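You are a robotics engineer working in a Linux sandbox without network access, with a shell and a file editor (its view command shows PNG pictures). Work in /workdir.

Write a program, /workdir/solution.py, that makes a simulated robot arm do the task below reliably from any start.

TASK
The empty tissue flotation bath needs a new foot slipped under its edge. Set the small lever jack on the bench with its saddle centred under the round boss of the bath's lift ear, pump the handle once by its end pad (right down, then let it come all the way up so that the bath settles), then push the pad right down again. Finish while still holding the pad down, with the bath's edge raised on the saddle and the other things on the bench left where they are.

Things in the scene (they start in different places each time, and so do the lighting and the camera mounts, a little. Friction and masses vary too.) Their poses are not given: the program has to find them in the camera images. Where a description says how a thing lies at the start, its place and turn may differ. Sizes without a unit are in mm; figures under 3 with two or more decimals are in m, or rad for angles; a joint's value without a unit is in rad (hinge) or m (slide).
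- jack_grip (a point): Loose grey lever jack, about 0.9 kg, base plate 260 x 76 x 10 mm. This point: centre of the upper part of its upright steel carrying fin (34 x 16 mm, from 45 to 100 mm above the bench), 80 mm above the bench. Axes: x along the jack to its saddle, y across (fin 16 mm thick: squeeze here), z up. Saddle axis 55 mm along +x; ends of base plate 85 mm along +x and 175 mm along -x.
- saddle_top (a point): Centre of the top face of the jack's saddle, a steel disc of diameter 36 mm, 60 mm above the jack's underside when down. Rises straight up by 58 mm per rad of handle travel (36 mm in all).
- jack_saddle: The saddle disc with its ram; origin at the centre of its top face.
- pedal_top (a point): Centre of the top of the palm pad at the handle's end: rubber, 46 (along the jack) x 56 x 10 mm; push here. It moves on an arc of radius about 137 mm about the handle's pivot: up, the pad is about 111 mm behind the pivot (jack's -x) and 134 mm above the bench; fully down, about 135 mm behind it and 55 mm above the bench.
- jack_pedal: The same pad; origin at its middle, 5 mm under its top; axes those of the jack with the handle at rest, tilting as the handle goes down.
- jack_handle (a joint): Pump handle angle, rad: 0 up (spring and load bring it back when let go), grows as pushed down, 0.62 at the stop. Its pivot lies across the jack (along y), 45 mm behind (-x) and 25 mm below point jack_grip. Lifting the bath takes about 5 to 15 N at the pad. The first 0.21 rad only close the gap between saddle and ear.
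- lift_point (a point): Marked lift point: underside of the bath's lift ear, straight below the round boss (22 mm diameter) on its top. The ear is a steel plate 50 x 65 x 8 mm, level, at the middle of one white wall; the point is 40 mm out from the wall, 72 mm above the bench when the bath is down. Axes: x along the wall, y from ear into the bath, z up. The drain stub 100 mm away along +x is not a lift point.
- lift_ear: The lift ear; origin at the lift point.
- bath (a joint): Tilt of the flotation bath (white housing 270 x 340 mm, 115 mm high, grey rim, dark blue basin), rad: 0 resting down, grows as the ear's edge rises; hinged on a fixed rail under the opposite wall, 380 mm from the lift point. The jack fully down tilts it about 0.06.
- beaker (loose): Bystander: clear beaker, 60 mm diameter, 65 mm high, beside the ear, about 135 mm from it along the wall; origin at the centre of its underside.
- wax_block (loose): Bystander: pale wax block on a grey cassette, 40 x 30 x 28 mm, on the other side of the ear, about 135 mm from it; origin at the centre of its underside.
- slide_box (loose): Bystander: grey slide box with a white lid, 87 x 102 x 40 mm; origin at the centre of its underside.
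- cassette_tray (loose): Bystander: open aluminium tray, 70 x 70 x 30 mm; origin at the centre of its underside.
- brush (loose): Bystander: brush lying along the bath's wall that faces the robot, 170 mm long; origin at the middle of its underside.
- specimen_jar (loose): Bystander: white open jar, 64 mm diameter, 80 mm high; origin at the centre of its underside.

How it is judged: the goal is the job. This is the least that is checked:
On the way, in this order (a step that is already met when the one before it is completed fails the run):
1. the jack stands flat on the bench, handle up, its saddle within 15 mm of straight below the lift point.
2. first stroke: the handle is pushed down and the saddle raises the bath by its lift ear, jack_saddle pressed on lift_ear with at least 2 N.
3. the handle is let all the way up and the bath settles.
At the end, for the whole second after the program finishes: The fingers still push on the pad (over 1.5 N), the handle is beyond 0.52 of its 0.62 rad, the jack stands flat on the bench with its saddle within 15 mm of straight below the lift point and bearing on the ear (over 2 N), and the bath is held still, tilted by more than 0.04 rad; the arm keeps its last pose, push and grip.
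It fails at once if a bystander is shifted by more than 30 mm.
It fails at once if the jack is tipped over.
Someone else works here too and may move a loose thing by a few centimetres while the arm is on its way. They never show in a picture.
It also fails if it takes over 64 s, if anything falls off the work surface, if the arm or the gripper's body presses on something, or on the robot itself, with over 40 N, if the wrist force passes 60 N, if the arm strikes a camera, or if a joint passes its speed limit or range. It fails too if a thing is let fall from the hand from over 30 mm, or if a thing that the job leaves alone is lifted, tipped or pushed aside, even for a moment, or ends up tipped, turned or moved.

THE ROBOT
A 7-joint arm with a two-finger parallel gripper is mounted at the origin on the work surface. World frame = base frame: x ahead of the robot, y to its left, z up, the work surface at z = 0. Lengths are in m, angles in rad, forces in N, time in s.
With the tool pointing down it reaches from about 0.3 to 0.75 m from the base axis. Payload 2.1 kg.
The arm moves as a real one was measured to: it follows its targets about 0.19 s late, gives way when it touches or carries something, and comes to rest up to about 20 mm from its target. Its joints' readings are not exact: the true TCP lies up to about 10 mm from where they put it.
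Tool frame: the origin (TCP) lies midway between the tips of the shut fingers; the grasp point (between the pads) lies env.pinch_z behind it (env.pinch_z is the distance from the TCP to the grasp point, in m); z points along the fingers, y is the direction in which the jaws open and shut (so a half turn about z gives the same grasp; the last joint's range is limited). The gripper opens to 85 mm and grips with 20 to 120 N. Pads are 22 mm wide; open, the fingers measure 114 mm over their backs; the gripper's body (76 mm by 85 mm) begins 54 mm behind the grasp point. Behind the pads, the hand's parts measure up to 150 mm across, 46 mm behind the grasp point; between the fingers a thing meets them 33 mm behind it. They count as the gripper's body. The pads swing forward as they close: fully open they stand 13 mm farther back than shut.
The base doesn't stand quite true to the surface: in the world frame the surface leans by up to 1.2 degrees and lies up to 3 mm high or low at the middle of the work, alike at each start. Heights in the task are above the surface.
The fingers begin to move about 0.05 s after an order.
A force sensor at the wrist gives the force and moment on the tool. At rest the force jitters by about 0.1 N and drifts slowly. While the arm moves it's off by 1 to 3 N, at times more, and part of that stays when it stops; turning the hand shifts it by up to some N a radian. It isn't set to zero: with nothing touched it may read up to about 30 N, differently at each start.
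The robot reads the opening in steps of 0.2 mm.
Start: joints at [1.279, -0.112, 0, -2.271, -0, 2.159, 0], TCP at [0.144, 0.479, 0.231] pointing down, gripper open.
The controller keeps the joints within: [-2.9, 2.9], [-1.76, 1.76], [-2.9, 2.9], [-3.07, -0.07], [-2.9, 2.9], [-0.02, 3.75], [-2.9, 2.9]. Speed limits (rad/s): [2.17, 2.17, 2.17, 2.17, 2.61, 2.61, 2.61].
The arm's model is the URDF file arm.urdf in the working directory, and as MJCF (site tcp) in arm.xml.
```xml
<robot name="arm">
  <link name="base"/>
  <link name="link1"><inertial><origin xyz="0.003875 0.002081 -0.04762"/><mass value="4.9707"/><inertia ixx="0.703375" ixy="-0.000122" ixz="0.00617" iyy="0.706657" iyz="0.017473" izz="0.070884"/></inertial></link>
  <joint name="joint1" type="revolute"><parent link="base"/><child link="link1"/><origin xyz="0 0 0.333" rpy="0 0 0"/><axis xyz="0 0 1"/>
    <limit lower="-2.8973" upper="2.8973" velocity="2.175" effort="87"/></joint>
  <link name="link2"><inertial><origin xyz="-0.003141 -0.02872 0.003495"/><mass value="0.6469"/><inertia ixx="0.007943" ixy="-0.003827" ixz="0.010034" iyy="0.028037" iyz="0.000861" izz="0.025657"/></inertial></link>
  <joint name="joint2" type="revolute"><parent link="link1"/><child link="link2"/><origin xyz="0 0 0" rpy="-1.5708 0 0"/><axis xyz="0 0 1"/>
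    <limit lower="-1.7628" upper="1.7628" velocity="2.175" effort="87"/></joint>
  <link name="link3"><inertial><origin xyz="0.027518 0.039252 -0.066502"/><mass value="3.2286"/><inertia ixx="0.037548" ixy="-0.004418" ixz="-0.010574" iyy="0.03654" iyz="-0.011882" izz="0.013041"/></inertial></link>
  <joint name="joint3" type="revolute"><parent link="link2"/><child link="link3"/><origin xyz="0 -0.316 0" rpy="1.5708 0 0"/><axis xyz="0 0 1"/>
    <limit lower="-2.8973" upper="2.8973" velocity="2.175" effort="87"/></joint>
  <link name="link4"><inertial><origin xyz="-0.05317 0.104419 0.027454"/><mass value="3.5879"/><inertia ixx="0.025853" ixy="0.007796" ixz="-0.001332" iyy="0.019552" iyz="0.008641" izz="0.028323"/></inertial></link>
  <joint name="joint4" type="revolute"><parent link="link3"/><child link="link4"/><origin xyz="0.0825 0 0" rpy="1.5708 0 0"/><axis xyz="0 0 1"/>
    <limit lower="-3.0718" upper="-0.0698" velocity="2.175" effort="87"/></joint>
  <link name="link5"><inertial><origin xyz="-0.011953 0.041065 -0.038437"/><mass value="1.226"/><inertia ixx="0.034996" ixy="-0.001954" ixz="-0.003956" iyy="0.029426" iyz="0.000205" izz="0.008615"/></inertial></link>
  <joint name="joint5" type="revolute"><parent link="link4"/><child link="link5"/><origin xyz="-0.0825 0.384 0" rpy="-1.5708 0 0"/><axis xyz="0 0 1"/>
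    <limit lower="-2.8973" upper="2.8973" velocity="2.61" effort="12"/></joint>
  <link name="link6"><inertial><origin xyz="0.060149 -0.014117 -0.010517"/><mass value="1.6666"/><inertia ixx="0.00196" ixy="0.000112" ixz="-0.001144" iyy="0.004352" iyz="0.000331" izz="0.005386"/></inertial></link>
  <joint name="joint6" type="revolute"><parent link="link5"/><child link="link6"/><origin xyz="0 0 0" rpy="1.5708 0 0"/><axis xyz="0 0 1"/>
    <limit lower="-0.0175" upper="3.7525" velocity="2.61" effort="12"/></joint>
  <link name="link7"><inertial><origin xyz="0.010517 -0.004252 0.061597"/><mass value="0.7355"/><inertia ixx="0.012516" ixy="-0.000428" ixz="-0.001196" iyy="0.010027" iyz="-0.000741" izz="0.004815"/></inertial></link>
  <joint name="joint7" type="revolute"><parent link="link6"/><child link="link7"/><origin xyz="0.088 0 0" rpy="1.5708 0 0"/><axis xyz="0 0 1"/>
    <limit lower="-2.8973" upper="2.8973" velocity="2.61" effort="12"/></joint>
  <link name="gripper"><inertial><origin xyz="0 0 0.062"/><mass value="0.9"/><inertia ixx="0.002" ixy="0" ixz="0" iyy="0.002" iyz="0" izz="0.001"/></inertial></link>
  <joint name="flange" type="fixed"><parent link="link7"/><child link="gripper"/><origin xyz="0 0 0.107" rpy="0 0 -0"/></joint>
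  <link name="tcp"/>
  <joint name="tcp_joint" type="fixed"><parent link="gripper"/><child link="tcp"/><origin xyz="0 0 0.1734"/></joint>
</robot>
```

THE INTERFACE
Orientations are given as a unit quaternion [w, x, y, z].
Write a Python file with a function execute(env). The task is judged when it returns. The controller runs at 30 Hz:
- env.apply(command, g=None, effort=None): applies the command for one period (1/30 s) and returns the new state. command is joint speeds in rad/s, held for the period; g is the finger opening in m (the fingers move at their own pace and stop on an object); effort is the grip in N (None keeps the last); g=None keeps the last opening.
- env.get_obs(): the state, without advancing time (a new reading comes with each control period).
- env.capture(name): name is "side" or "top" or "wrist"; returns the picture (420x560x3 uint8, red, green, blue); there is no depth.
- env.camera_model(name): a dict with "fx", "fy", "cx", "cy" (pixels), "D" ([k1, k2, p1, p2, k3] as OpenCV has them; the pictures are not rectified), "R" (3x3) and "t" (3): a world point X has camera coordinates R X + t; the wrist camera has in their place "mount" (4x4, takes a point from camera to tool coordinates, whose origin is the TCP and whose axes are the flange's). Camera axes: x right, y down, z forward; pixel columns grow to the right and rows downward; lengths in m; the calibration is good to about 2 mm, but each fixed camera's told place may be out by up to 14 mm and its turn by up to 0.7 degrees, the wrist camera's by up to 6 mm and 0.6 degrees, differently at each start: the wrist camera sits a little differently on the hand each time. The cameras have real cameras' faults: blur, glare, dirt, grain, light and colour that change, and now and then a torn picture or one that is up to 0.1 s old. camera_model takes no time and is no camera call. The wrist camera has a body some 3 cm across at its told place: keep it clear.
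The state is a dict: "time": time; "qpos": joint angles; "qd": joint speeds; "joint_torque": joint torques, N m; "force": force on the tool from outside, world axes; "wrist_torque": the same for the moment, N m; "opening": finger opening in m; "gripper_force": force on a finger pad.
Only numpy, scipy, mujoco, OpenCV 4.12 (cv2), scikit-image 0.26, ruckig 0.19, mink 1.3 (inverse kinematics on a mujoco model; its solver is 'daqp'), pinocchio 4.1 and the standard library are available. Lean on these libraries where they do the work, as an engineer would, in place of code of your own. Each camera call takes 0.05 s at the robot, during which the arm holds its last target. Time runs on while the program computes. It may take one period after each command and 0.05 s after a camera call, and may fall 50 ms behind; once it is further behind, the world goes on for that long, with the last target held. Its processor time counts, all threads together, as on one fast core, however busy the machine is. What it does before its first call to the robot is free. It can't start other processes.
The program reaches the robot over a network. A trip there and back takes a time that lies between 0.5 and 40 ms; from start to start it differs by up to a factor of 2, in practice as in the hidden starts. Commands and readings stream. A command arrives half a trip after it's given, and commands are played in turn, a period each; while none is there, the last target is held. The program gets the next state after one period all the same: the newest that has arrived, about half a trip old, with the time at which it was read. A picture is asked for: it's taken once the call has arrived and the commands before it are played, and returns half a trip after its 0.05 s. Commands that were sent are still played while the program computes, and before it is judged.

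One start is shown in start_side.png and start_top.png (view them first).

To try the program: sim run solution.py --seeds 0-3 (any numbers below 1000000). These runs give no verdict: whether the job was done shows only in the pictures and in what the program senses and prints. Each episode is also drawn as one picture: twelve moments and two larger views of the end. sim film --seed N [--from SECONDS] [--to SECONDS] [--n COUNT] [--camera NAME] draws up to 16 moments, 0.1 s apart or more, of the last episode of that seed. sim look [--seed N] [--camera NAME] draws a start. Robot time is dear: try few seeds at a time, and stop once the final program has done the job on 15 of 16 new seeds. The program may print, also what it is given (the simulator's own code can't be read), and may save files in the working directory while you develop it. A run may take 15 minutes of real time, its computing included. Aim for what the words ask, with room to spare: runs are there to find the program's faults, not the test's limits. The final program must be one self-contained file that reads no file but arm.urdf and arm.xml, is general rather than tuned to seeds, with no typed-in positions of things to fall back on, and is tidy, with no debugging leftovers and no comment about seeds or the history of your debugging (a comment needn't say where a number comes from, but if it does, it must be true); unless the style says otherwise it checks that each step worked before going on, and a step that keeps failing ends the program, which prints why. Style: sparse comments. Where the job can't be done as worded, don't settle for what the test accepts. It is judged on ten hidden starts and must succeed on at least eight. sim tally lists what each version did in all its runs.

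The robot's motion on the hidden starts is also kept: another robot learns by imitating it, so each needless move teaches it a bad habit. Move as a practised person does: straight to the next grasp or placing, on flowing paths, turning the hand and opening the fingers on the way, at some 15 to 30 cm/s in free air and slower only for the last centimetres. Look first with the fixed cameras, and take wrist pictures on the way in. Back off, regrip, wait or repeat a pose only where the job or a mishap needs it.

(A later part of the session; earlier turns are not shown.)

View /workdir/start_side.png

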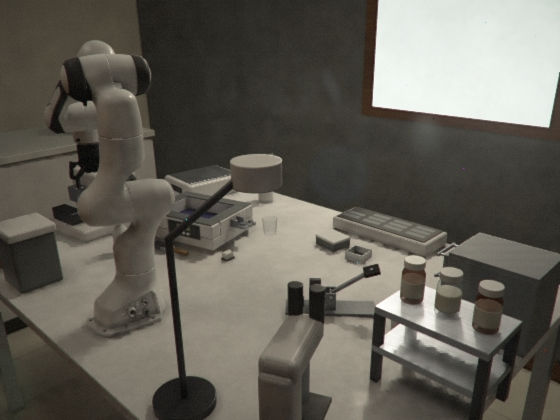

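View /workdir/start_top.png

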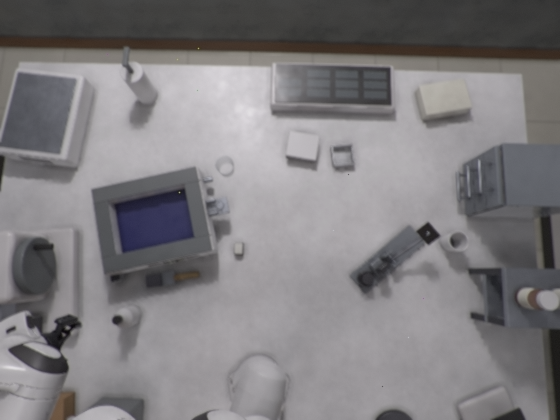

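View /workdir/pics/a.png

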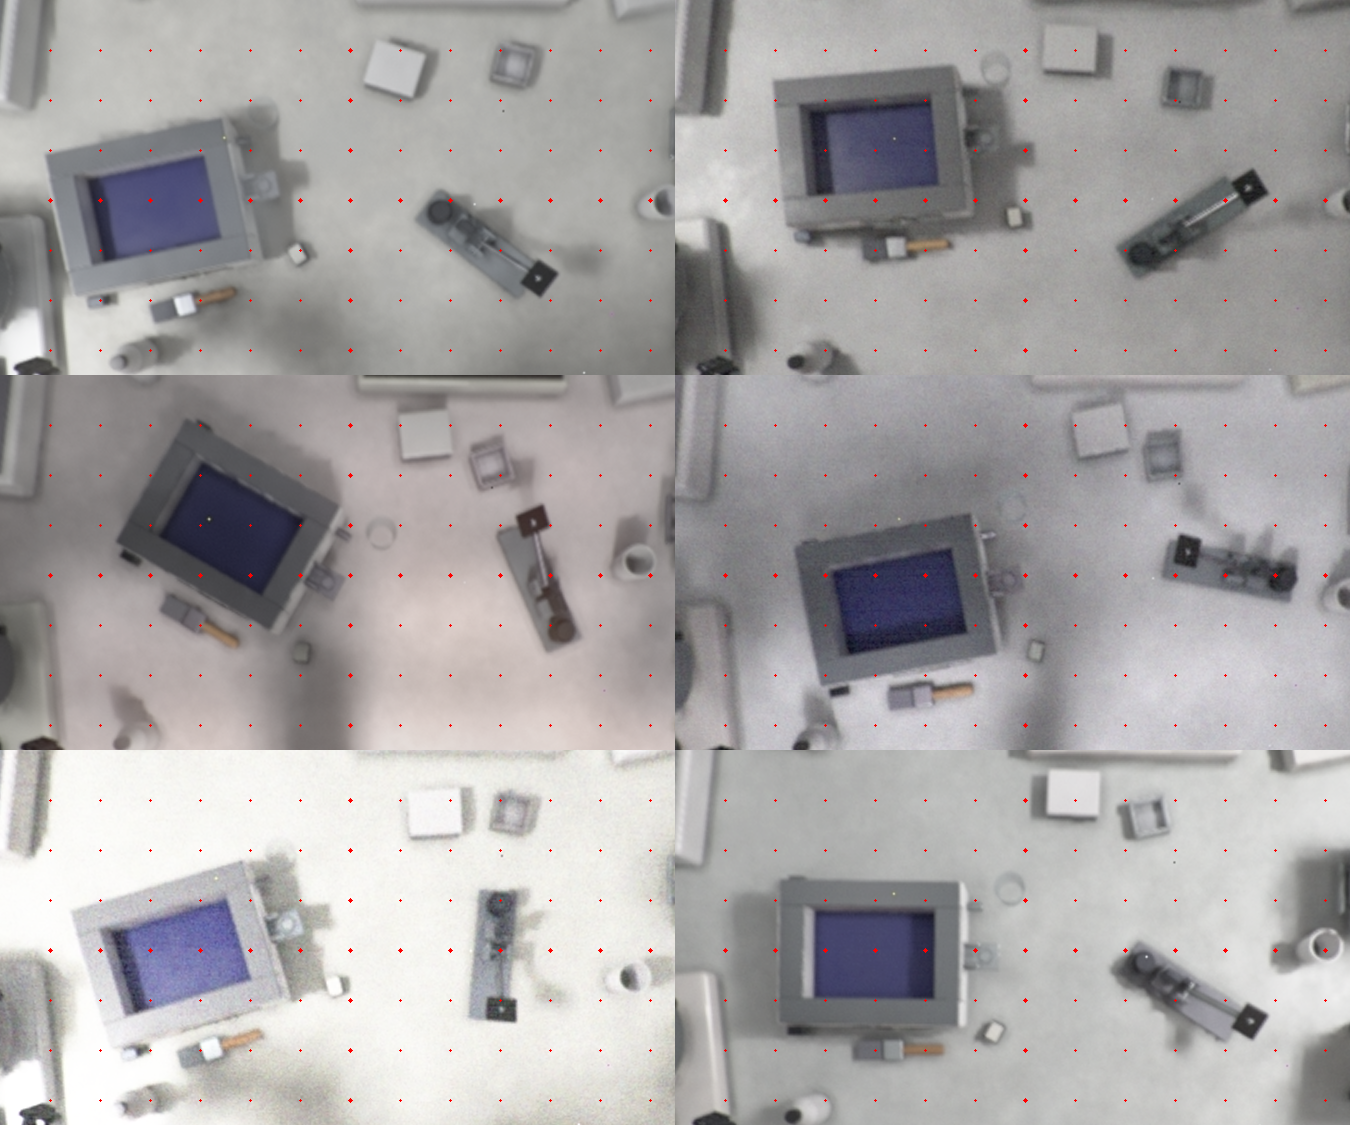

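```bash
cd /workdir; cat > probe1.py <<'E'
import numpy as np, pickle, mujoco
from scipy.spatial.transform import Rotation as Ro
M=mujoco.MjModel.from_xml_path('arm.xml'); D=mujoco.MjData(M)
def fk(q):
    D.qpos[:]=q; mujoco.mj_kinematics(M,D); mujoco.mj_comPos(M,D)
    T=np.eye(4); T[:3,:3]=D.site_xmat[0].reshape(3,3); T[:3,3]=D.site_xpos[0]; return T
def down(y): return np.array([[np.cos(y),np.sin(y),0],[np.sin(y),-np.cos(y),0],[0,0,-1]])
def ik(q,p,y):
    q=q.copy()
    for _ in range(4):
        T=fk(q); J=np.zeros((6,7)); mujoco.mj_jacSite(M,D,J[:3],J[3:],0)
        e=np.r_[p-T[:3,3],Ro.from_matrix(down(y)@T[:3,:3].T).as_rotvec()]
        i=[0,1,3,4,5,6]; q[i]+=np.linalg.solve(J[:,i],e)
    return q
def execute(env):
    q=np.array([1.279,-0.112,0,-2.271,0,2.159,0]); T=fk(q); cur=np.r_[T[:3,3],1.279]
    log=[];pics=[]
    def go(t,dur,g=None,hold=25):
        nonlocal q,cur
        n=int(dur*30); t=np.array(t)
        for k in range(1,n+1+hold):
            s=min(1,k/n); s=s**3*(10-15*s+6*s*s); p=cur+(t-cur)*s
            qn=ik(q,p[:3],p[3]); o=env.apply((qn-q)*30,g); q=qn; log.append((q.copy(),o))
        cur=t
        pics.append((env.get_obs(),env.capture('wrist')))
    r=np.radians
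    go([0.3,0.35,0.28,r(30)],1.5)
    go([0.485,0.1,0.25,r(-45)],2)
    go([0.485,0.0,0.22,r(-90)],1.5)
    go([0.485,0.0,0.14,r(-90)],1)
    go([0.485,0.03,0.085,r(-90)],1)
    go([0.485,0.0,0.2,r(-90)],1,0.0)
    go([0.45,-0.27,0.28,r(-120)],2,0.085)
    go([0.45,-0.27,0.18,r(-120)],1)
    go([0.45,-0.27,0.12,r(-120)],1)
    go([0.45,-0.27,0.2,r(-120)],1)
    go([0.38,-0.39,0.2,r(-120)],1)
    go([0.42,-0.35,0.2,r(-30)],2)
    go([0.5,-0.4,0.17,r(-30)],1)
    pickle.dump((log,pics,env.camera_model('wrist')),open('data/p1.pkl','wb'))
E
sim run probe1.py --seeds 12
cat > v2.py <<'E'
import pickle,cv2,numpy as np
log,pics,m=pickle.load(open('data/p1.pkl','rb'))
ims=[p[1] for p in pics]
ims=[ims[i] for i in (0,1,2,3,4,5,6,7,8,10,11,12)]
cv2.imwrite('pics/a.png',np.vstack([np.hstack(ims[i*3:i*3+3]) for i in range(4)])[:,:,::-1])
E
python v2.py
```

View /workdir/pics/a.png

```text
seed 12: ran (30.16 s)
  peaks (forces smoothed over 0.04 s; joint_speed as a share of its limit): {'wrist_N': 1.39, 'joint_speed': 0.51}
seed 12 drawn, picture: /workdir/pics/film_17_12.png
1 run
```

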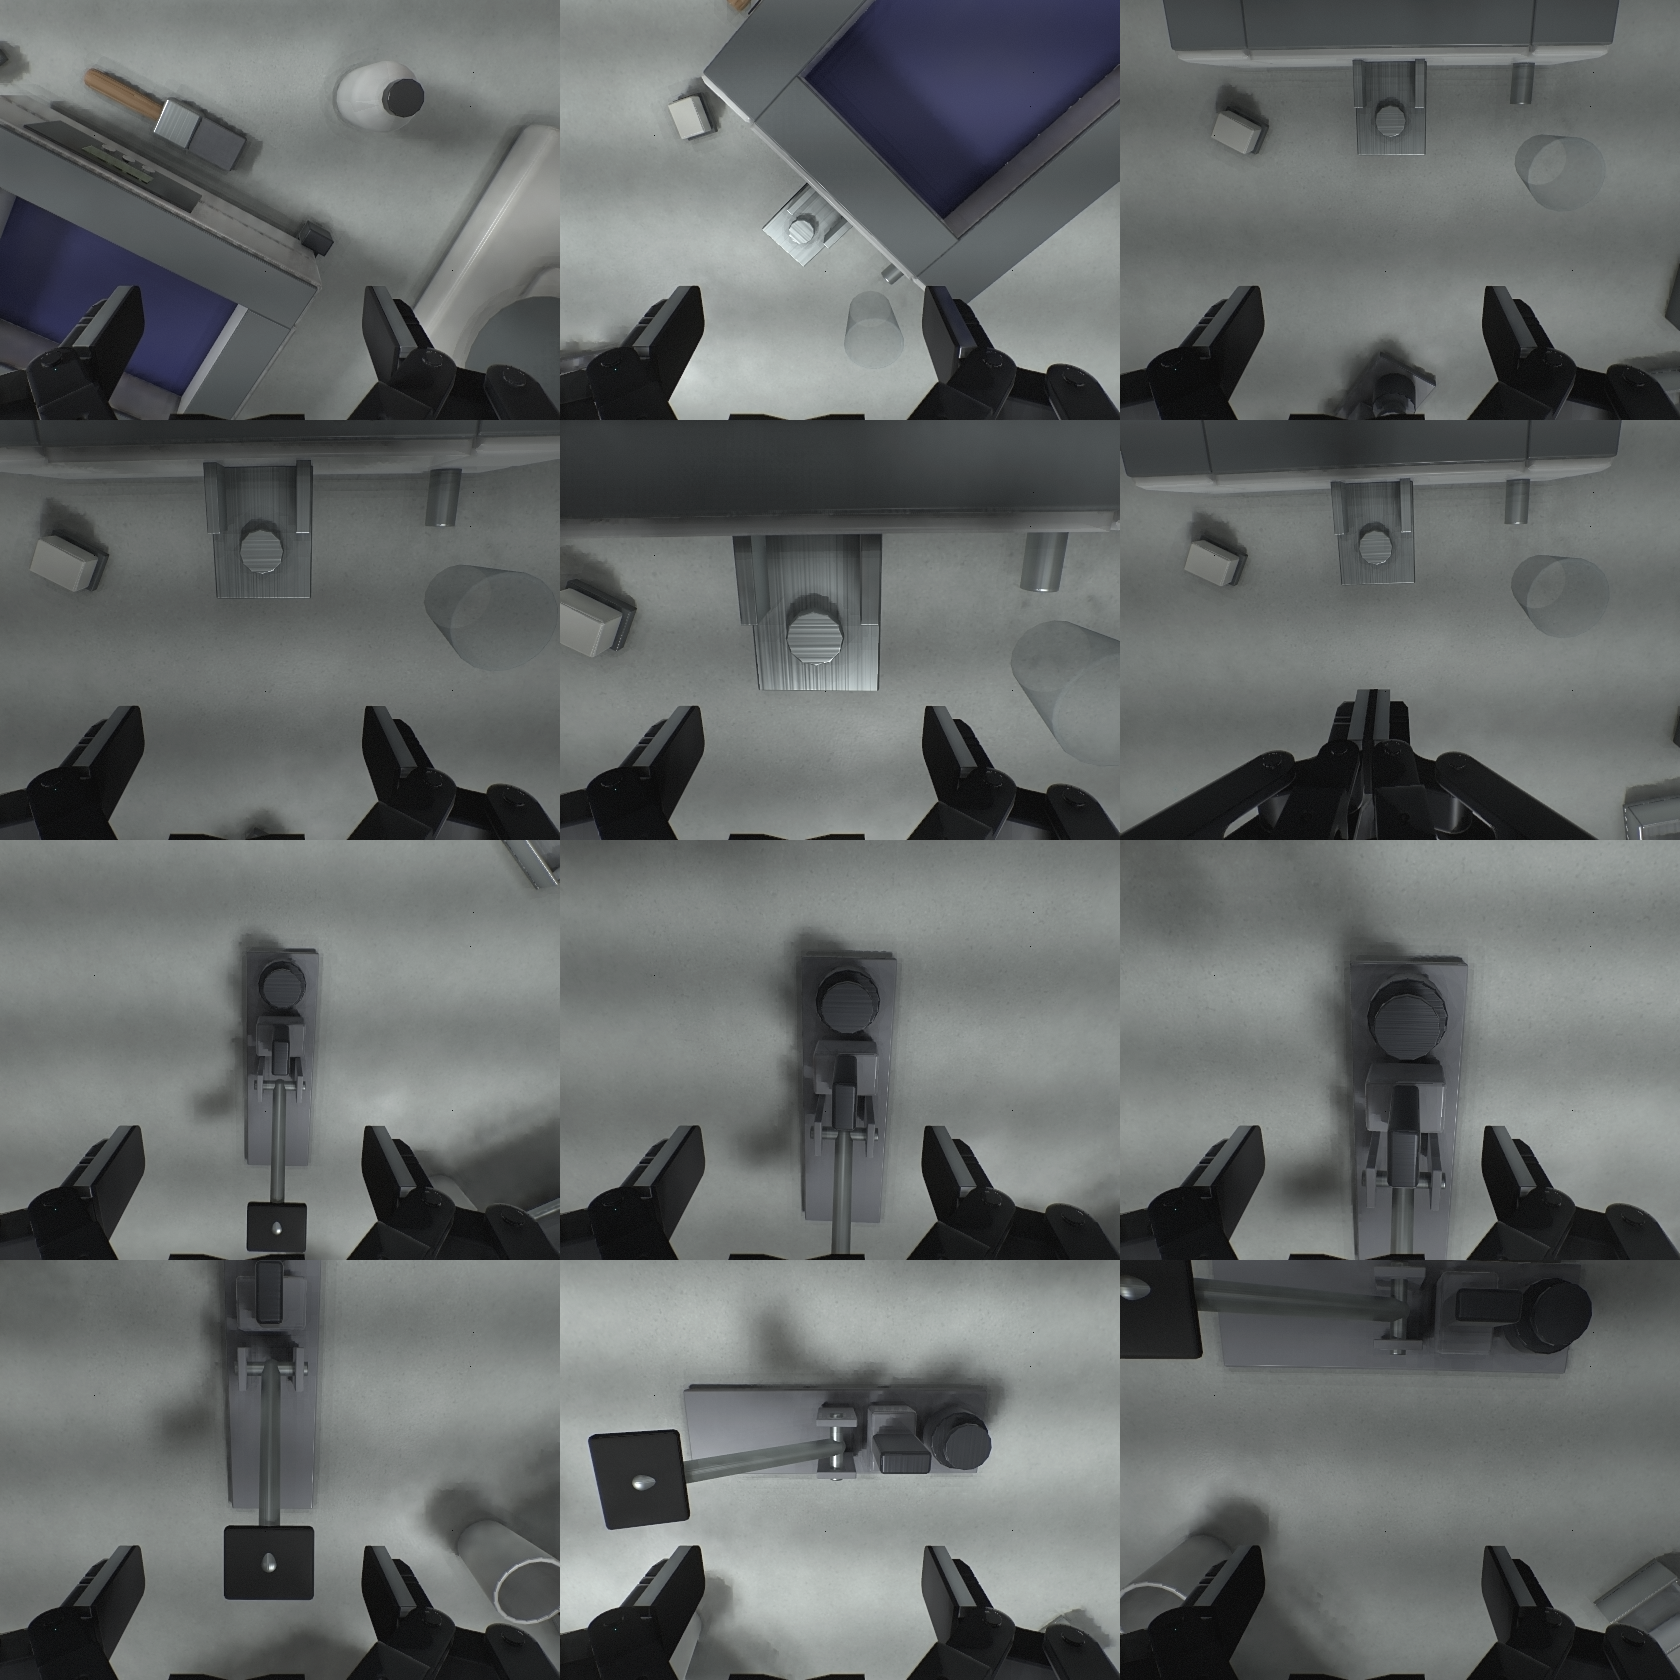

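```bash
cd /workdir; cat > v3.py <<'E'
import pickle,numpy as np
from probe1 import *
log,pics,m=pickle.load(open('data/p1.pkl','rb'))
np.set_printoptions(precision=1,suppress=True,linewidth=200)
for i in range(0,len(log),9):
    q,o=log[i]
    print('%.2f'%o['time'],fk(q)[:3,3]*1e3,(fk(o['qpos'])[:3,3]-fk(q)[:3,3])*1e3,(o['qpos']-q)*1e3,o['force'])
E
python v3.py; python -c "import matplotlib; print(matplotlib.__version__)"
```

View /workdir/pics/film_17_12.png

```text
0.03 [143.8 478.8 231.4] [-0.7 -2.3 -4.6] [ 0.   5.2  0.  -4.4  0.  -0.  -0. ] [ 2.9  8.5 -2.1]
0.33 [155.7 468.9 235.1] [-12.1   7.3  -8.3] [ 27.8  26.4  -0.    9.2   0.    7.6 -28.8] [ 2.3  8.5 -2.5]
0.62 [199.5 432.9 248.7] [-32.6  33.  -20.7] [ 89.2  84.8  -1.4  38.4   0.   36.2 -84.3] [ 1.  10.  -1.5]
0.93 [256.3 386.  266.4] [-33.6  39.1 -22.5] [ 110.    81.6   -6.8   26.6    0.    43.2 -104.6] [ 2.9  8.2 -0.8]
1.23 [293.4 355.4 277.9] [-16.1  22.  -15. ] [ 65.   41.8  -9.1   3.9   0.   30.5 -76.9] [ 3.1  7.6 -3.1]
1.52 [300. 350. 280.] [ 2.   3.3 -9.6] [  9.9  24.2  -9.1  -0.1  -0.   18.8 -31.9] [ 2.9  9.  -1.6]
1.82 [300. 350. 280.] [ 3.3  1.8 -9.4] [  5.6  23.4  -9.1  -0.2   0.   17.5 -16.8] [ 2.1  8.8 -2. ]
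2.12 [300. 350. 280.] [ 3.3  1.8 -9.4] [  5.6  23.4  -9.1  -0.1  -0.   17.4 -15.4] [ 2.3  8.8 -2.2]
2.51 [300.2 349.7 280. ] [ 3.1  2.  -9.3] [  6.4  23.6  -9.1   0.2   0.   17.3 -16. ] [ 2.4  8.6 -2. ]
2.81 [310.7 335.5 278.3] [-6.6 15.4 -7.7] [ 41.4  33.3  -9.1  14.1   0.   12.7 -42.6] [ 1.7  9.1 -2.7]
3.11 [343.5 291.2 272.9] [-21.6  37.9  -4.8] [101.8  44.4  -9.1  33.5   0.   -0.9 -95.2] [ 2.1  9.6 -3.3]
3.41 [392.5 225.  265. ] [-32.1  48.   -2.1] [ 136.2   19.3   -9.1   18.7    0.   -22.5 -137.6] [ 3.2  9.6 -1.4]
3.71 [441.5 158.8 257.1] [-35.6  40.9   1.8] [ 120.9  -36.3   -9.7  -26.6    0.   -31.6 -147.3] [ 3.   8.5 -0.9]
4.01 [474.3 114.5 251.7] [-31.   21.8  -2.4] [  70.6  -57.4   -9.9  -62.7    0.   -11.6 -112.3] [ 4.8  9.9 -0.6]
4.31 [484.8 100.3 250. ] [-16.3   2.6  -6. ] [ 21.5 -25.3  -9.8 -39.3   0.   -5.  -50.4] [ 2.2  9.6 -2.6]
4.61 [485. 100. 250.] [-9.3 -2.8 -7.4] [  7.8  -5.5  -9.8 -21.3   0.   -4.9 -18.6] [ 2.5  9.1 -2.3]
4.91 [485. 100. 250.] [-8.8 -2.6 -7. ] [  7.8  -5.1  -9.8 -20.    0.   -4.9 -14.7] [ 2.5  8.9 -2.2]
5.21 [485. 100. 250.] [-8.8 -2.7 -7. ] [  7.8  -5.1  -9.8 -20.    0.   -4.9 -14.4] [ 2.6  9.  -2.3]
5.59 [485.   95.8 248.7] [-8.8  1.6 -5.8] [ 16.1  -3.9  -9.8 -15.3  -0.   -8.4 -37.1] [ 2.7  8.8 -2.3]
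5.89 [485.   72.  241.6] [-7.4 18.   0.7] [  48.3    2.    -9.8    8.9    0.   -27.9 -117.1] [ 3.7  9.6 -1.8]
6.19 [485.   35.7 230.7] [-4.1 24.9  4.5] [  61.3    7.    -9.8   25.4    0.   -41.5 -167.8] [ 2.1  9.5 -1.8]
6.49 [485.    7.6 222.3] [-4.2 16.4  1.7] [  43.7    4.8   -9.8   15.6    0.   -35.3 -132. ] [ 3.8  7.7 -2.8]
6.79 [485.   0. 220.] [-4.8  2.4 -2.7] [ 14.4   7.   -9.8   6.    0.  -23.5 -48.3] [ 3.1  9.2 -1.9]
7.09 [485.   0. 220.] [-4.8 -0.3 -3.7] [  8.8   7.9  -9.8   4.2   0.  -20.4 -16.8] [ 3.6  9.3 -1.9]
7.39 [485.  -0. 220.] [-4.8 -0.3 -3.7] [  8.8   7.9  -9.8   4.2   0.  -20.3 -13.9] [ 3.2  8.9 -1.8]
7.77 [485.  -0. 220.] [-4.8 -0.3 -3.7] [  8.8   7.9  -9.8   4.2   0.  -20.3 -13.7] [ 3.2  8.8 -2. ]
8.07 [485.   -0.  203.2] [-4.6 -0.3 11.9] [  8.8 -13.8  -9.8  23.3   0.  -59.4 -13.7] [ 2.6  9.  -1.7]
8.37 [485.    0.  160.9] [-4.7 -0.3 29.3] [   8.8  -49.5   -9.9   33.     0.  -100.7  -13.6] [ 3.4  8.1 -2.2]
8.67 [485.    0.  140.2] [-5.9 -0.4  7.4] [  8.8 -16.   -9.8   9.6   0.  -49.1 -13.6] [ 2.2  8.1 -2.9]
8.97 [485.  -0. 140.] [-5.3 -0.5 -5.8] [  8.8  12.4  -9.8   4.4   0.  -18.4 -13.6] [ 2.5  8.8 -1.9]
9.27 [485.  -0. 140.] [-5.  -0.5 -5.6] [  8.8  12.4  -9.8   4.4   0.  -17.  -13.6] [ 3.   8.9 -1.7]
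9.57 [485.   0. 140.] [-4.9 -0.5 -5.6] [  8.8  12.4  -9.8   4.4   0.  -17.  -13.6] [ 2.8  8.9 -1.8]
9.94 [485.    4.9 131. ] [-4.8 -5.4  3.4] [ -1.3  -5.3  -9.8  10.5   0.  -40.1 -23.3] [ 2.9  8.8 -1.5]
10.24 [485.   20.5 102.5] [ -4.7 -16.   20.4] [-28.3 -46.3  -4.6  11.9   0.  -77.  -42.3] [ 3.8  7.9 -2.3]
10.54 [485.   29.7  85.5] [-5.9 -8.9  7.6] [-15.8 -22.1  -1.9   2.2   0.  -46.1 -28.6] [ 2.7  9.1 -1.8]
10.84 [485.  30.  85.] [-6.  -3.6 -4.9] [ -4.8   8.4  -1.8   2.    0.  -18.5 -17.4] [ 3.   8.1 -2.2]
11.14 [485.  30.  85.] [-5.7 -3.6 -4.8] [ -4.8   8.5  -1.8   2.    0.  -17.3 -17.1] [ 2.8  8.3 -1.9]
11.44 [485.  30.  85.] [-5.6 -3.6 -4.8] [ -4.8   8.5  -1.8   2.    0.  -17.2 -17.1] [ 2.6  8.2 -2. ]
11.82 [485.   26.3  99. ] [ -5.6   0.1 -18.8] [ 2.7 40.8 -1.8 -1.9  0.  19.2 -9.6] [ 2.7  8.3 -2. ]
12.12 [485.   11.3 156.7] [ -1.1  13.2 -59.8] [ 29.1 126.4  -1.8 -26.    0.  138.7  21.4] [ 4.3 10.  -2.4]
12.43 [485.    0.6 197.8] [  3.    8.9 -37.9] [ 20.   73.7  -1.8 -23.1   0.   90.7  30.8] [ 2.7  8.7 -2. ]
12.72 [485.   0. 200.] [ 0.4  2.3 -8. ] [ 6.4 11.9 -1.8 -9.9  0.  23.7 19.1] [ 2.4  9.  -1.6]
13.03 [485.   0. 200.] [-0.4  2.3 -8. ] [ 6.4 11.2 -1.8 -9.9  0.  20.3 18.8] [ 2.9  9.1 -2.1]
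13.32 [485.  -0. 200.] [-0.4  2.3 -8. ] [ 6.4 11.2 -1.8 -9.9  0.  20.2 18.8] [ 2.8  9.1 -2.3]
13.71 [484.5  -3.6 201.1] [-0.   5.8 -9.1] [13.8 14.1 -1.8 -9.8  0.  22.8 19.2] [ 2.6  8.9 -2. ]
14.01 [480.7 -32.9 209.7] [  3.   27.2 -17.9] [ 58.2  33.9  -1.8 -11.9   0.   42.   23.3] [ 3.7  9.7 -2.1]
14.31 [472.9 -93.6 227.7] [  6.7  47.4 -27.3] [101.2  40.5  -1.9 -29.7   0.   63.2  26.1] [ 1.5  8.3 -2.2]
14.61 [ 463.2 -168.4  249.9] [  7.3  53.  -28.1] [111.9  10.2  -3.9 -64.4   0.   70.5  19.5] [ 2.4  8.4 -0.3]
14.91 [ 455.  -231.7  268.7] [  2.6  42.8 -22.3] [ 84.6 -26.7  -5.2 -89.6  -0.   64.9   9.6] [ 1.4  8.  -1.3]
15.21 [ 450.7 -264.8  278.5] [ -3.2  22.6 -12.5] [ 40.3 -36.8  -5.3 -76.2   0.   47.    5.2] [ 3.3  8.7 -2. ]
15.51 [ 450. -270.  280.] [-3.8  5.  -8.8] [  9.7 -14.   -5.3 -40.2   0.   30.6   4.3] [ 2.7  8.9 -2.3]
15.81 [ 450. -270.  280.] [-2.7  3.2 -8.7] [  7.8  -6.8  -5.3 -31.3  -0.   26.7   4.3] [ 2.8  9.  -2.2]
16.11 [ 450. -270.  280.] [-2.7  3.2 -8.6] [  7.7  -6.7  -5.3 -30.9   0.   26.2   4.3] [ 2.7  9.  -2. ]
16.48 [ 450.  -270.   279.1] [-2.7  3.2 -7.8] [  7.7  -7.4  -5.3 -29.3   0.   24.    4.3] [ 2.7  8.9 -2. ]
16.78 [ 450.  -270.   248.3] [-3.1  3.4 20. ] [  7.7 -28.   -5.3  21.7   0.  -53.7   4.3] [ 3.1  8.6 -0.9]
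17.08 [ 450.  -270.   196.3] [-2.9  3.3 34.4] [   7.7  -42.1   -5.3   48.5    0.  -108.     4.3] [ 3.   7.6 -2. ]
17.38 [ 450. -270.  180.] [-3.8  3.8  1. ] [  7.7   1.6  -5.3  11.6   0.  -36.9   4.3] [ 2.7  8.7 -2.8]
17.68 [ 450. -270.  180.] [-3.2  3.4 -6.9] [  7.7  15.2  -5.3   5.7   0.  -17.    4.3] [ 3.   8.3 -1.6]
17.98 [ 450. -270.  180.] [-3.   3.3 -6.8] [  7.8  15.2  -5.3   5.7  -0.  -16.3   4.3] [ 2.8  8.6 -1.9]
18.36 [ 450.  -270.   179.8] [-3.   3.3 -6.7] [  7.8  14.9  -5.3   5.9   0.  -16.7   4.3] [ 2.8  8.5 -2. ]
18.66 [ 450.  -270.   164.3] [-2.7  3.1  8.5] [  7.7  -9.   -5.3  19.3   0.  -52.    4.3] [ 3.2  8.3 -1.8]
18.96 [ 450.  -270.   132.6] [-3.6  3.6 21.2] [  7.7 -38.4  -5.3  18.6  -0.  -76.2   4.3] [ 3.7  9.1 -1.7]
19.26 [ 450. -270.  120.] [-4.4  4.   2.2] [  7.7  -5.8  -5.3   5.4   0.  -35.1   4.3] [ 3.2  8.8 -3. ]
19.56 [ 450. -270.  120.] [-3.8  3.6 -5.4] [  7.7  10.7  -5.3   4.5   0.  -18.3   4.3] [ 2.8  8.6 -2. ]
19.86 [ 450. -270.  120.] [-3.7  3.6 -5.3] [  7.7  10.7  -5.3   4.4   0.  -17.7   4.3] [ 3.1  8.6 -1.9]
20.24 [ 450. -270.  120.] [-3.7  3.5 -5.4] [  7.7  10.8  -5.3   4.4   0.  -17.6   4.3] [ 3.   8.8 -1.9]
20.54 [ 450.  -270.   136.8] [ -3.7   3.6 -22.1] [ 7.7 41.6 -5.3 -5.8  0.  23.5  4.3] [ 2.9  8.8 -2.1]
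20.84 [ 450.  -270.   179.1] [  0.3   1.2 -46.3] [  7.7  81.6  -5.3 -28.8   0.  100.3   4.3] [ 2.7  8.7 -2.9]
21.14 [ 450.  -270.   199.8] [  1.9   0.3 -22.8] [  7.7  37.8  -5.3 -17.3   0.   52.9   4.3] [ 1.5  9.4 -1.3]
21.44 [ 450. -270.  200.] [ 0.6  1.2 -9.4] [  7.7  12.4  -5.3 -11.2   0.   23.7   4.3] [ 2.9  8.9 -2.3]
21.74 [ 450. -270.  200.] [ 0.2  1.4 -9.5] [  7.7  12.5  -5.3 -11.2   0.   22.4   4.3] [ 2.9  8.5 -2.1]
22.04 [ 450. -270.  200.] [ 0.2  1.4 -9.5] [  7.7  12.5  -5.3 -11.2   0.   22.4   4.3] [ 2.9  8.5 -2.1]
22.43 [ 438.6 -289.6  200. ] [11.2 20.2 -9.5] [ 49.2  10.3  -5.3 -13.9   0.   22.8  47.4] [ 3.6  9.4 -2.1]
22.73 [ 402.2 -351.9  200. ] [27.  50.4 -9.2] [111.6 -14.7  -5.3 -44.3   0.   28.9 118.9] [ 3.   8.6 -3.4]
23.02 [ 380.6 -389.   200. ] [ 6.9 23.9 -6.2] [ 46.5 -28.2  -5.7 -54.5   0.   31.4  60.1] [ 2.7  8.1 -1.7]
23.32 [ 380. -390.  200.] [-4.5  3.1 -7.5] [  3.6  -7.2  -5.5 -31.2   0.   27.1  15.7] [ 3.1  8.5 -1.7]
23.62 [ 380. -390.  200.] [-3.8  3.1 -7.6] [  3.6  -5.1  -4.6 -28.5   0.   25.8  15.5] [ 3.1  8.5 -2.1]
23.93 [ 380. -390.  200.] [-3.8  3.1 -7.5] [  3.6  -5.1  -4.6 -28.3   0.   25.6  15.4] [ 3.   8.7 -2. ]
24.30 [ 380.8 -389.2  200. ] [-4.5  2.3 -7.5] [  1.6  -5.1  -4.6 -28.3   0.   25.6  41.6] [ 2.9  8.3 -2.2]
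24.60 [ 385.7 -384.3  200. ] [-8.1 -1.3 -7.5] [-10.6  -5.   -1.8 -28.2   0.   25.5 153.2] [ 2.6  7.7 -1.3]
24.90 [ 395.1 -374.9  200. ] [-11.2  -4.4  -7.5] [-20.   -5.5  -0.2 -28.8   0.   25.6 269.9] [ 2.4 10.1 -2.6]
25.20 [ 406.1 -363.9  200. ] [-11.8  -4.9  -7.3] [-21.9  -7.3   0.6 -30.6   0.   26.1 312. ] [ 3.8  9.8 -3.3]
25.50 [ 415.1 -354.9  200. ] [-10.   -3.   -7.1] [-17.3  -8.4   1.  -31.6   0.   26.6 253.7] [ 1.3  8.3 -1. ]
25.80 [ 419.5 -350.5  200. ] [-6.7  0.1 -7.2] [ -8.8  -7.6   1.  -30.8   0.   26.7 129.3] [ 2.6  9.2 -1.5]
26.10 [ 420. -350.  200.] [-4.5  2.2 -7.2] [ -3.2  -6.5   1.  -29.4   0.   26.5  32.3] [ 3.3  9.  -2.5]
26.40 [ 420. -350.  200.] [-4.4  2.2 -7.2] [ -3.   -6.2   1.  -29.1   0.   26.3  16.1] [ 2.5  8.6 -2. ]
26.70 [ 420. -350.  200.] [-4.4  2.2 -7.2] [ -3.   -6.2   1.  -29.1   0.   26.3  14.9] [ 2.7  8.6 -1.8]
27.07 [ 421.5 -351.   199.4] [-5.9  3.2 -6.6] [ -3.5 -12.    1.  -34.9   0.   26.3  14.3] [ 2.6  8.5 -2. ]
27.38 [ 450.1 -368.8  188.7] [-29.5  17.9   3.5] [  -9.9 -103.1    1.  -129.5    0.    32.1    6.5] [ 2.1  9.2 -1.9]
27.68 [ 490.3 -393.9  173.7] [-37.8  23.6   8.7] [ -10.1 -142.9    1.  -184.8    0.    53.4   -3.1] [ 1.9  9.1 -1.8]
27.98 [ 500. -400.  170.] [-13.4   7.9  -5.3] [ -4.6 -41.6   1.  -78.8   0.   43.1  -5.2] [ 2.5  7.8 -1.8]
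28.27 [ 500. -400.  170.] [-5.2  1.8 -9. ] [ -3.8  -5.3   1.  -33.6   0.   30.4  -5.2] [ 2.7  8.6 -1.7]
28.57 [ 500. -400.  170.] [-4.5  1.3 -7.5] [ -3.8  -5.3   1.  -29.3   0.   26.6  -5.2] [ 2.6  8.9 -1.9]
Traceback (most recent call last):
  File "<string>", line 1, in <module>
    import matplotlib; print(matplotlib.__version__)
    ^^^^^^^^^^^^^^^^^
ModuleNotFoundError: No module named 'matplotlib'
```

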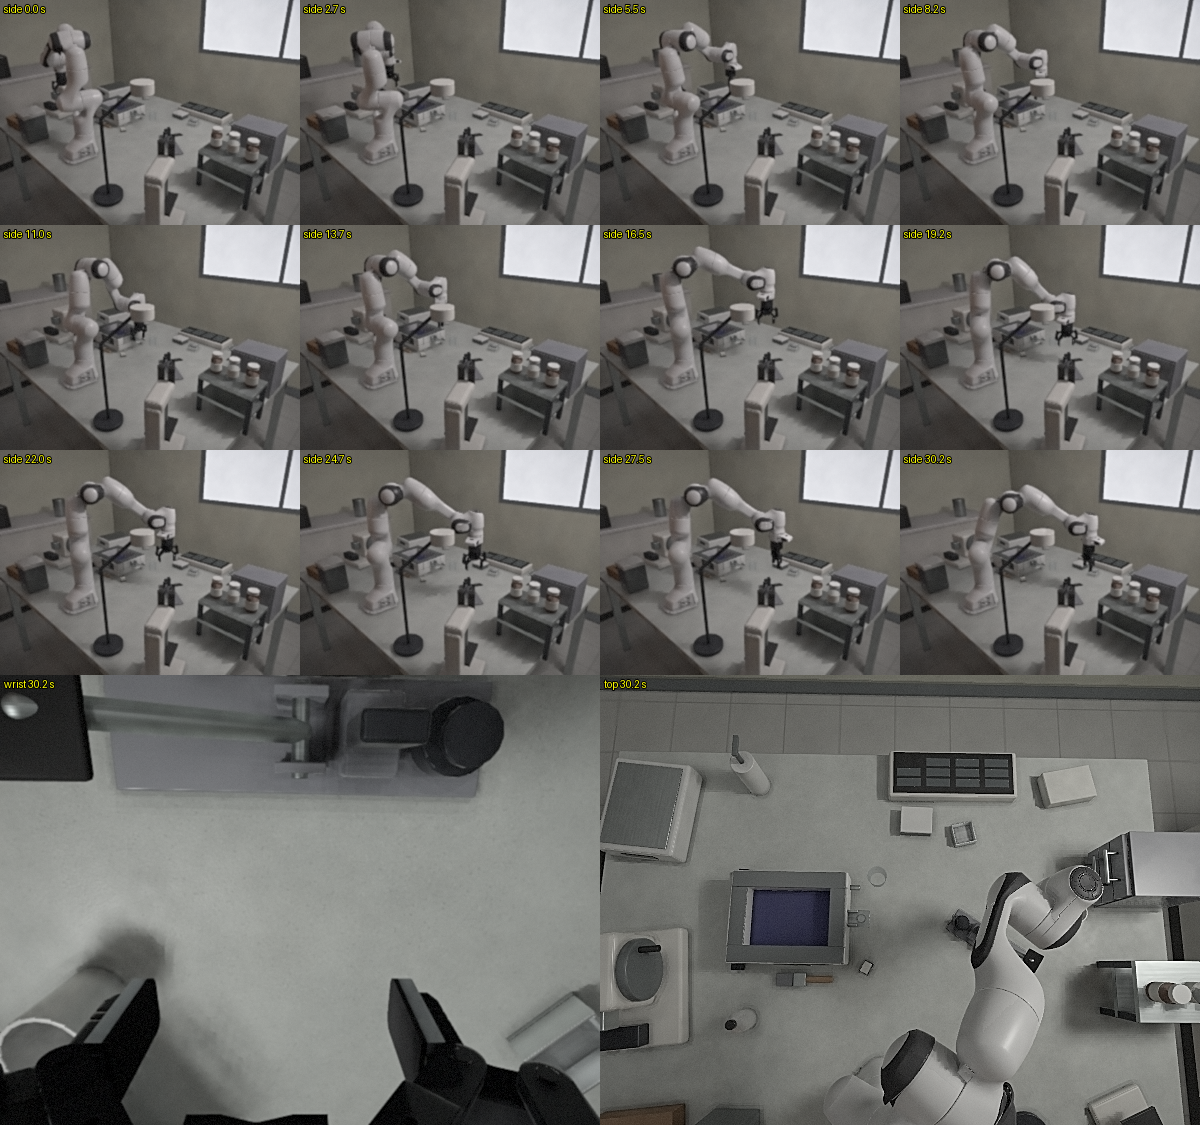

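```bash
cd /workdir; cat > ident.py <<'E'
import pickle,numpy as np
from probe1 import *
log,pics,m=pickle.load(open('data/p1.pkl','rb'))
np.set_printoptions(precision=2,suppress=True,linewidth=200)
for delay in (0,1,2):
  A=[];b=[]
  for i in range(3,len(log)):
    qt=log[i-delay][0]; o=log[i][1]; q=o['qpos']; v=o['qd']
    fk(q); J=np.zeros((6,7)); mujoco.mj_jacSite(M,D,J[:3],J[3:],0)
    p=D.site_xpos[0]-D.site_xmat[0].reshape(3,3)[:,2]*0.1734
    mujoco.mj_jac(M,D,J[:3],J[3:],p,M.nbody-1)
    D.qvel[:]=0; mujoco.mj_forward(M,D); g=D.qfrc_bias.copy()
    e=qt-q
    A.append(np.c_[np.diag(e),-np.diag(v),J[:3].T@J[:3]@e,J[3:].T@J[3:]@e,-J[:3].T@J[:3]@v,-J[3:].T@J[3:]@v,np.eye(7)]); b.append(o['joint_torque']-g)
  A=np.vstack(A);b=np.hstack(b); x=np.linalg.lstsq(A,b,rcond=None)[0]; print(delay,x,np.std(A@x-b))
ims=[pics[i][1] for i in (3,4,8,11)]
crops=[ims[0][0:210,120:400],ims[1][80:290,120:400],ims[2][100:310,150:430],ims[3][80:290,170:450]]
crops=[cv2.resize(cv2.convertScaleAbs(c,alpha=1.5),None,fx=3,fy=3,interpolation=cv2.INTER_CUBIC) for c in crops] if (cv2:=__import__('cv2')) else 0
cv2.imwrite('pics/a.png',np.vstack([np.hstack(crops[:2]),np.hstack(crops[2:])])[:,:,::-1])
E
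python ident.py
```

View /workdir/pics/a.png

```text
0 [  22.73   25.67   31.56   21.97 -522.96   22.57   11.62    5.44    5.55    5.01    5.66    0.18    3.53    2.24  183.71    2.57   25.14    0.58   -0.19   -1.02   -0.01    0.83   -0.01    0.25
    0.03] 0.22269529289496093
1 [  29.28   28.63   35.41   24.41 -360.97   25.07   13.76    5.88    6.32    6.7     6.2    -0.42    3.62    2.38  242.92    5.17   29.71    0.99   -0.18   -0.75   -0.04    0.58   -0.      0.19
    0.03] 0.16373504831918984
2 [ 35.51  30.98  42.95  25.38 -76.39  26.11  13.5    5.8    7.01   7.17   6.29  -1.01   3.22   1.98 328.61   9.54  34.32   1.5   -0.17  -0.36  -0.1    0.23  -0.     0.08   0.03] 0.09380076815217243
```

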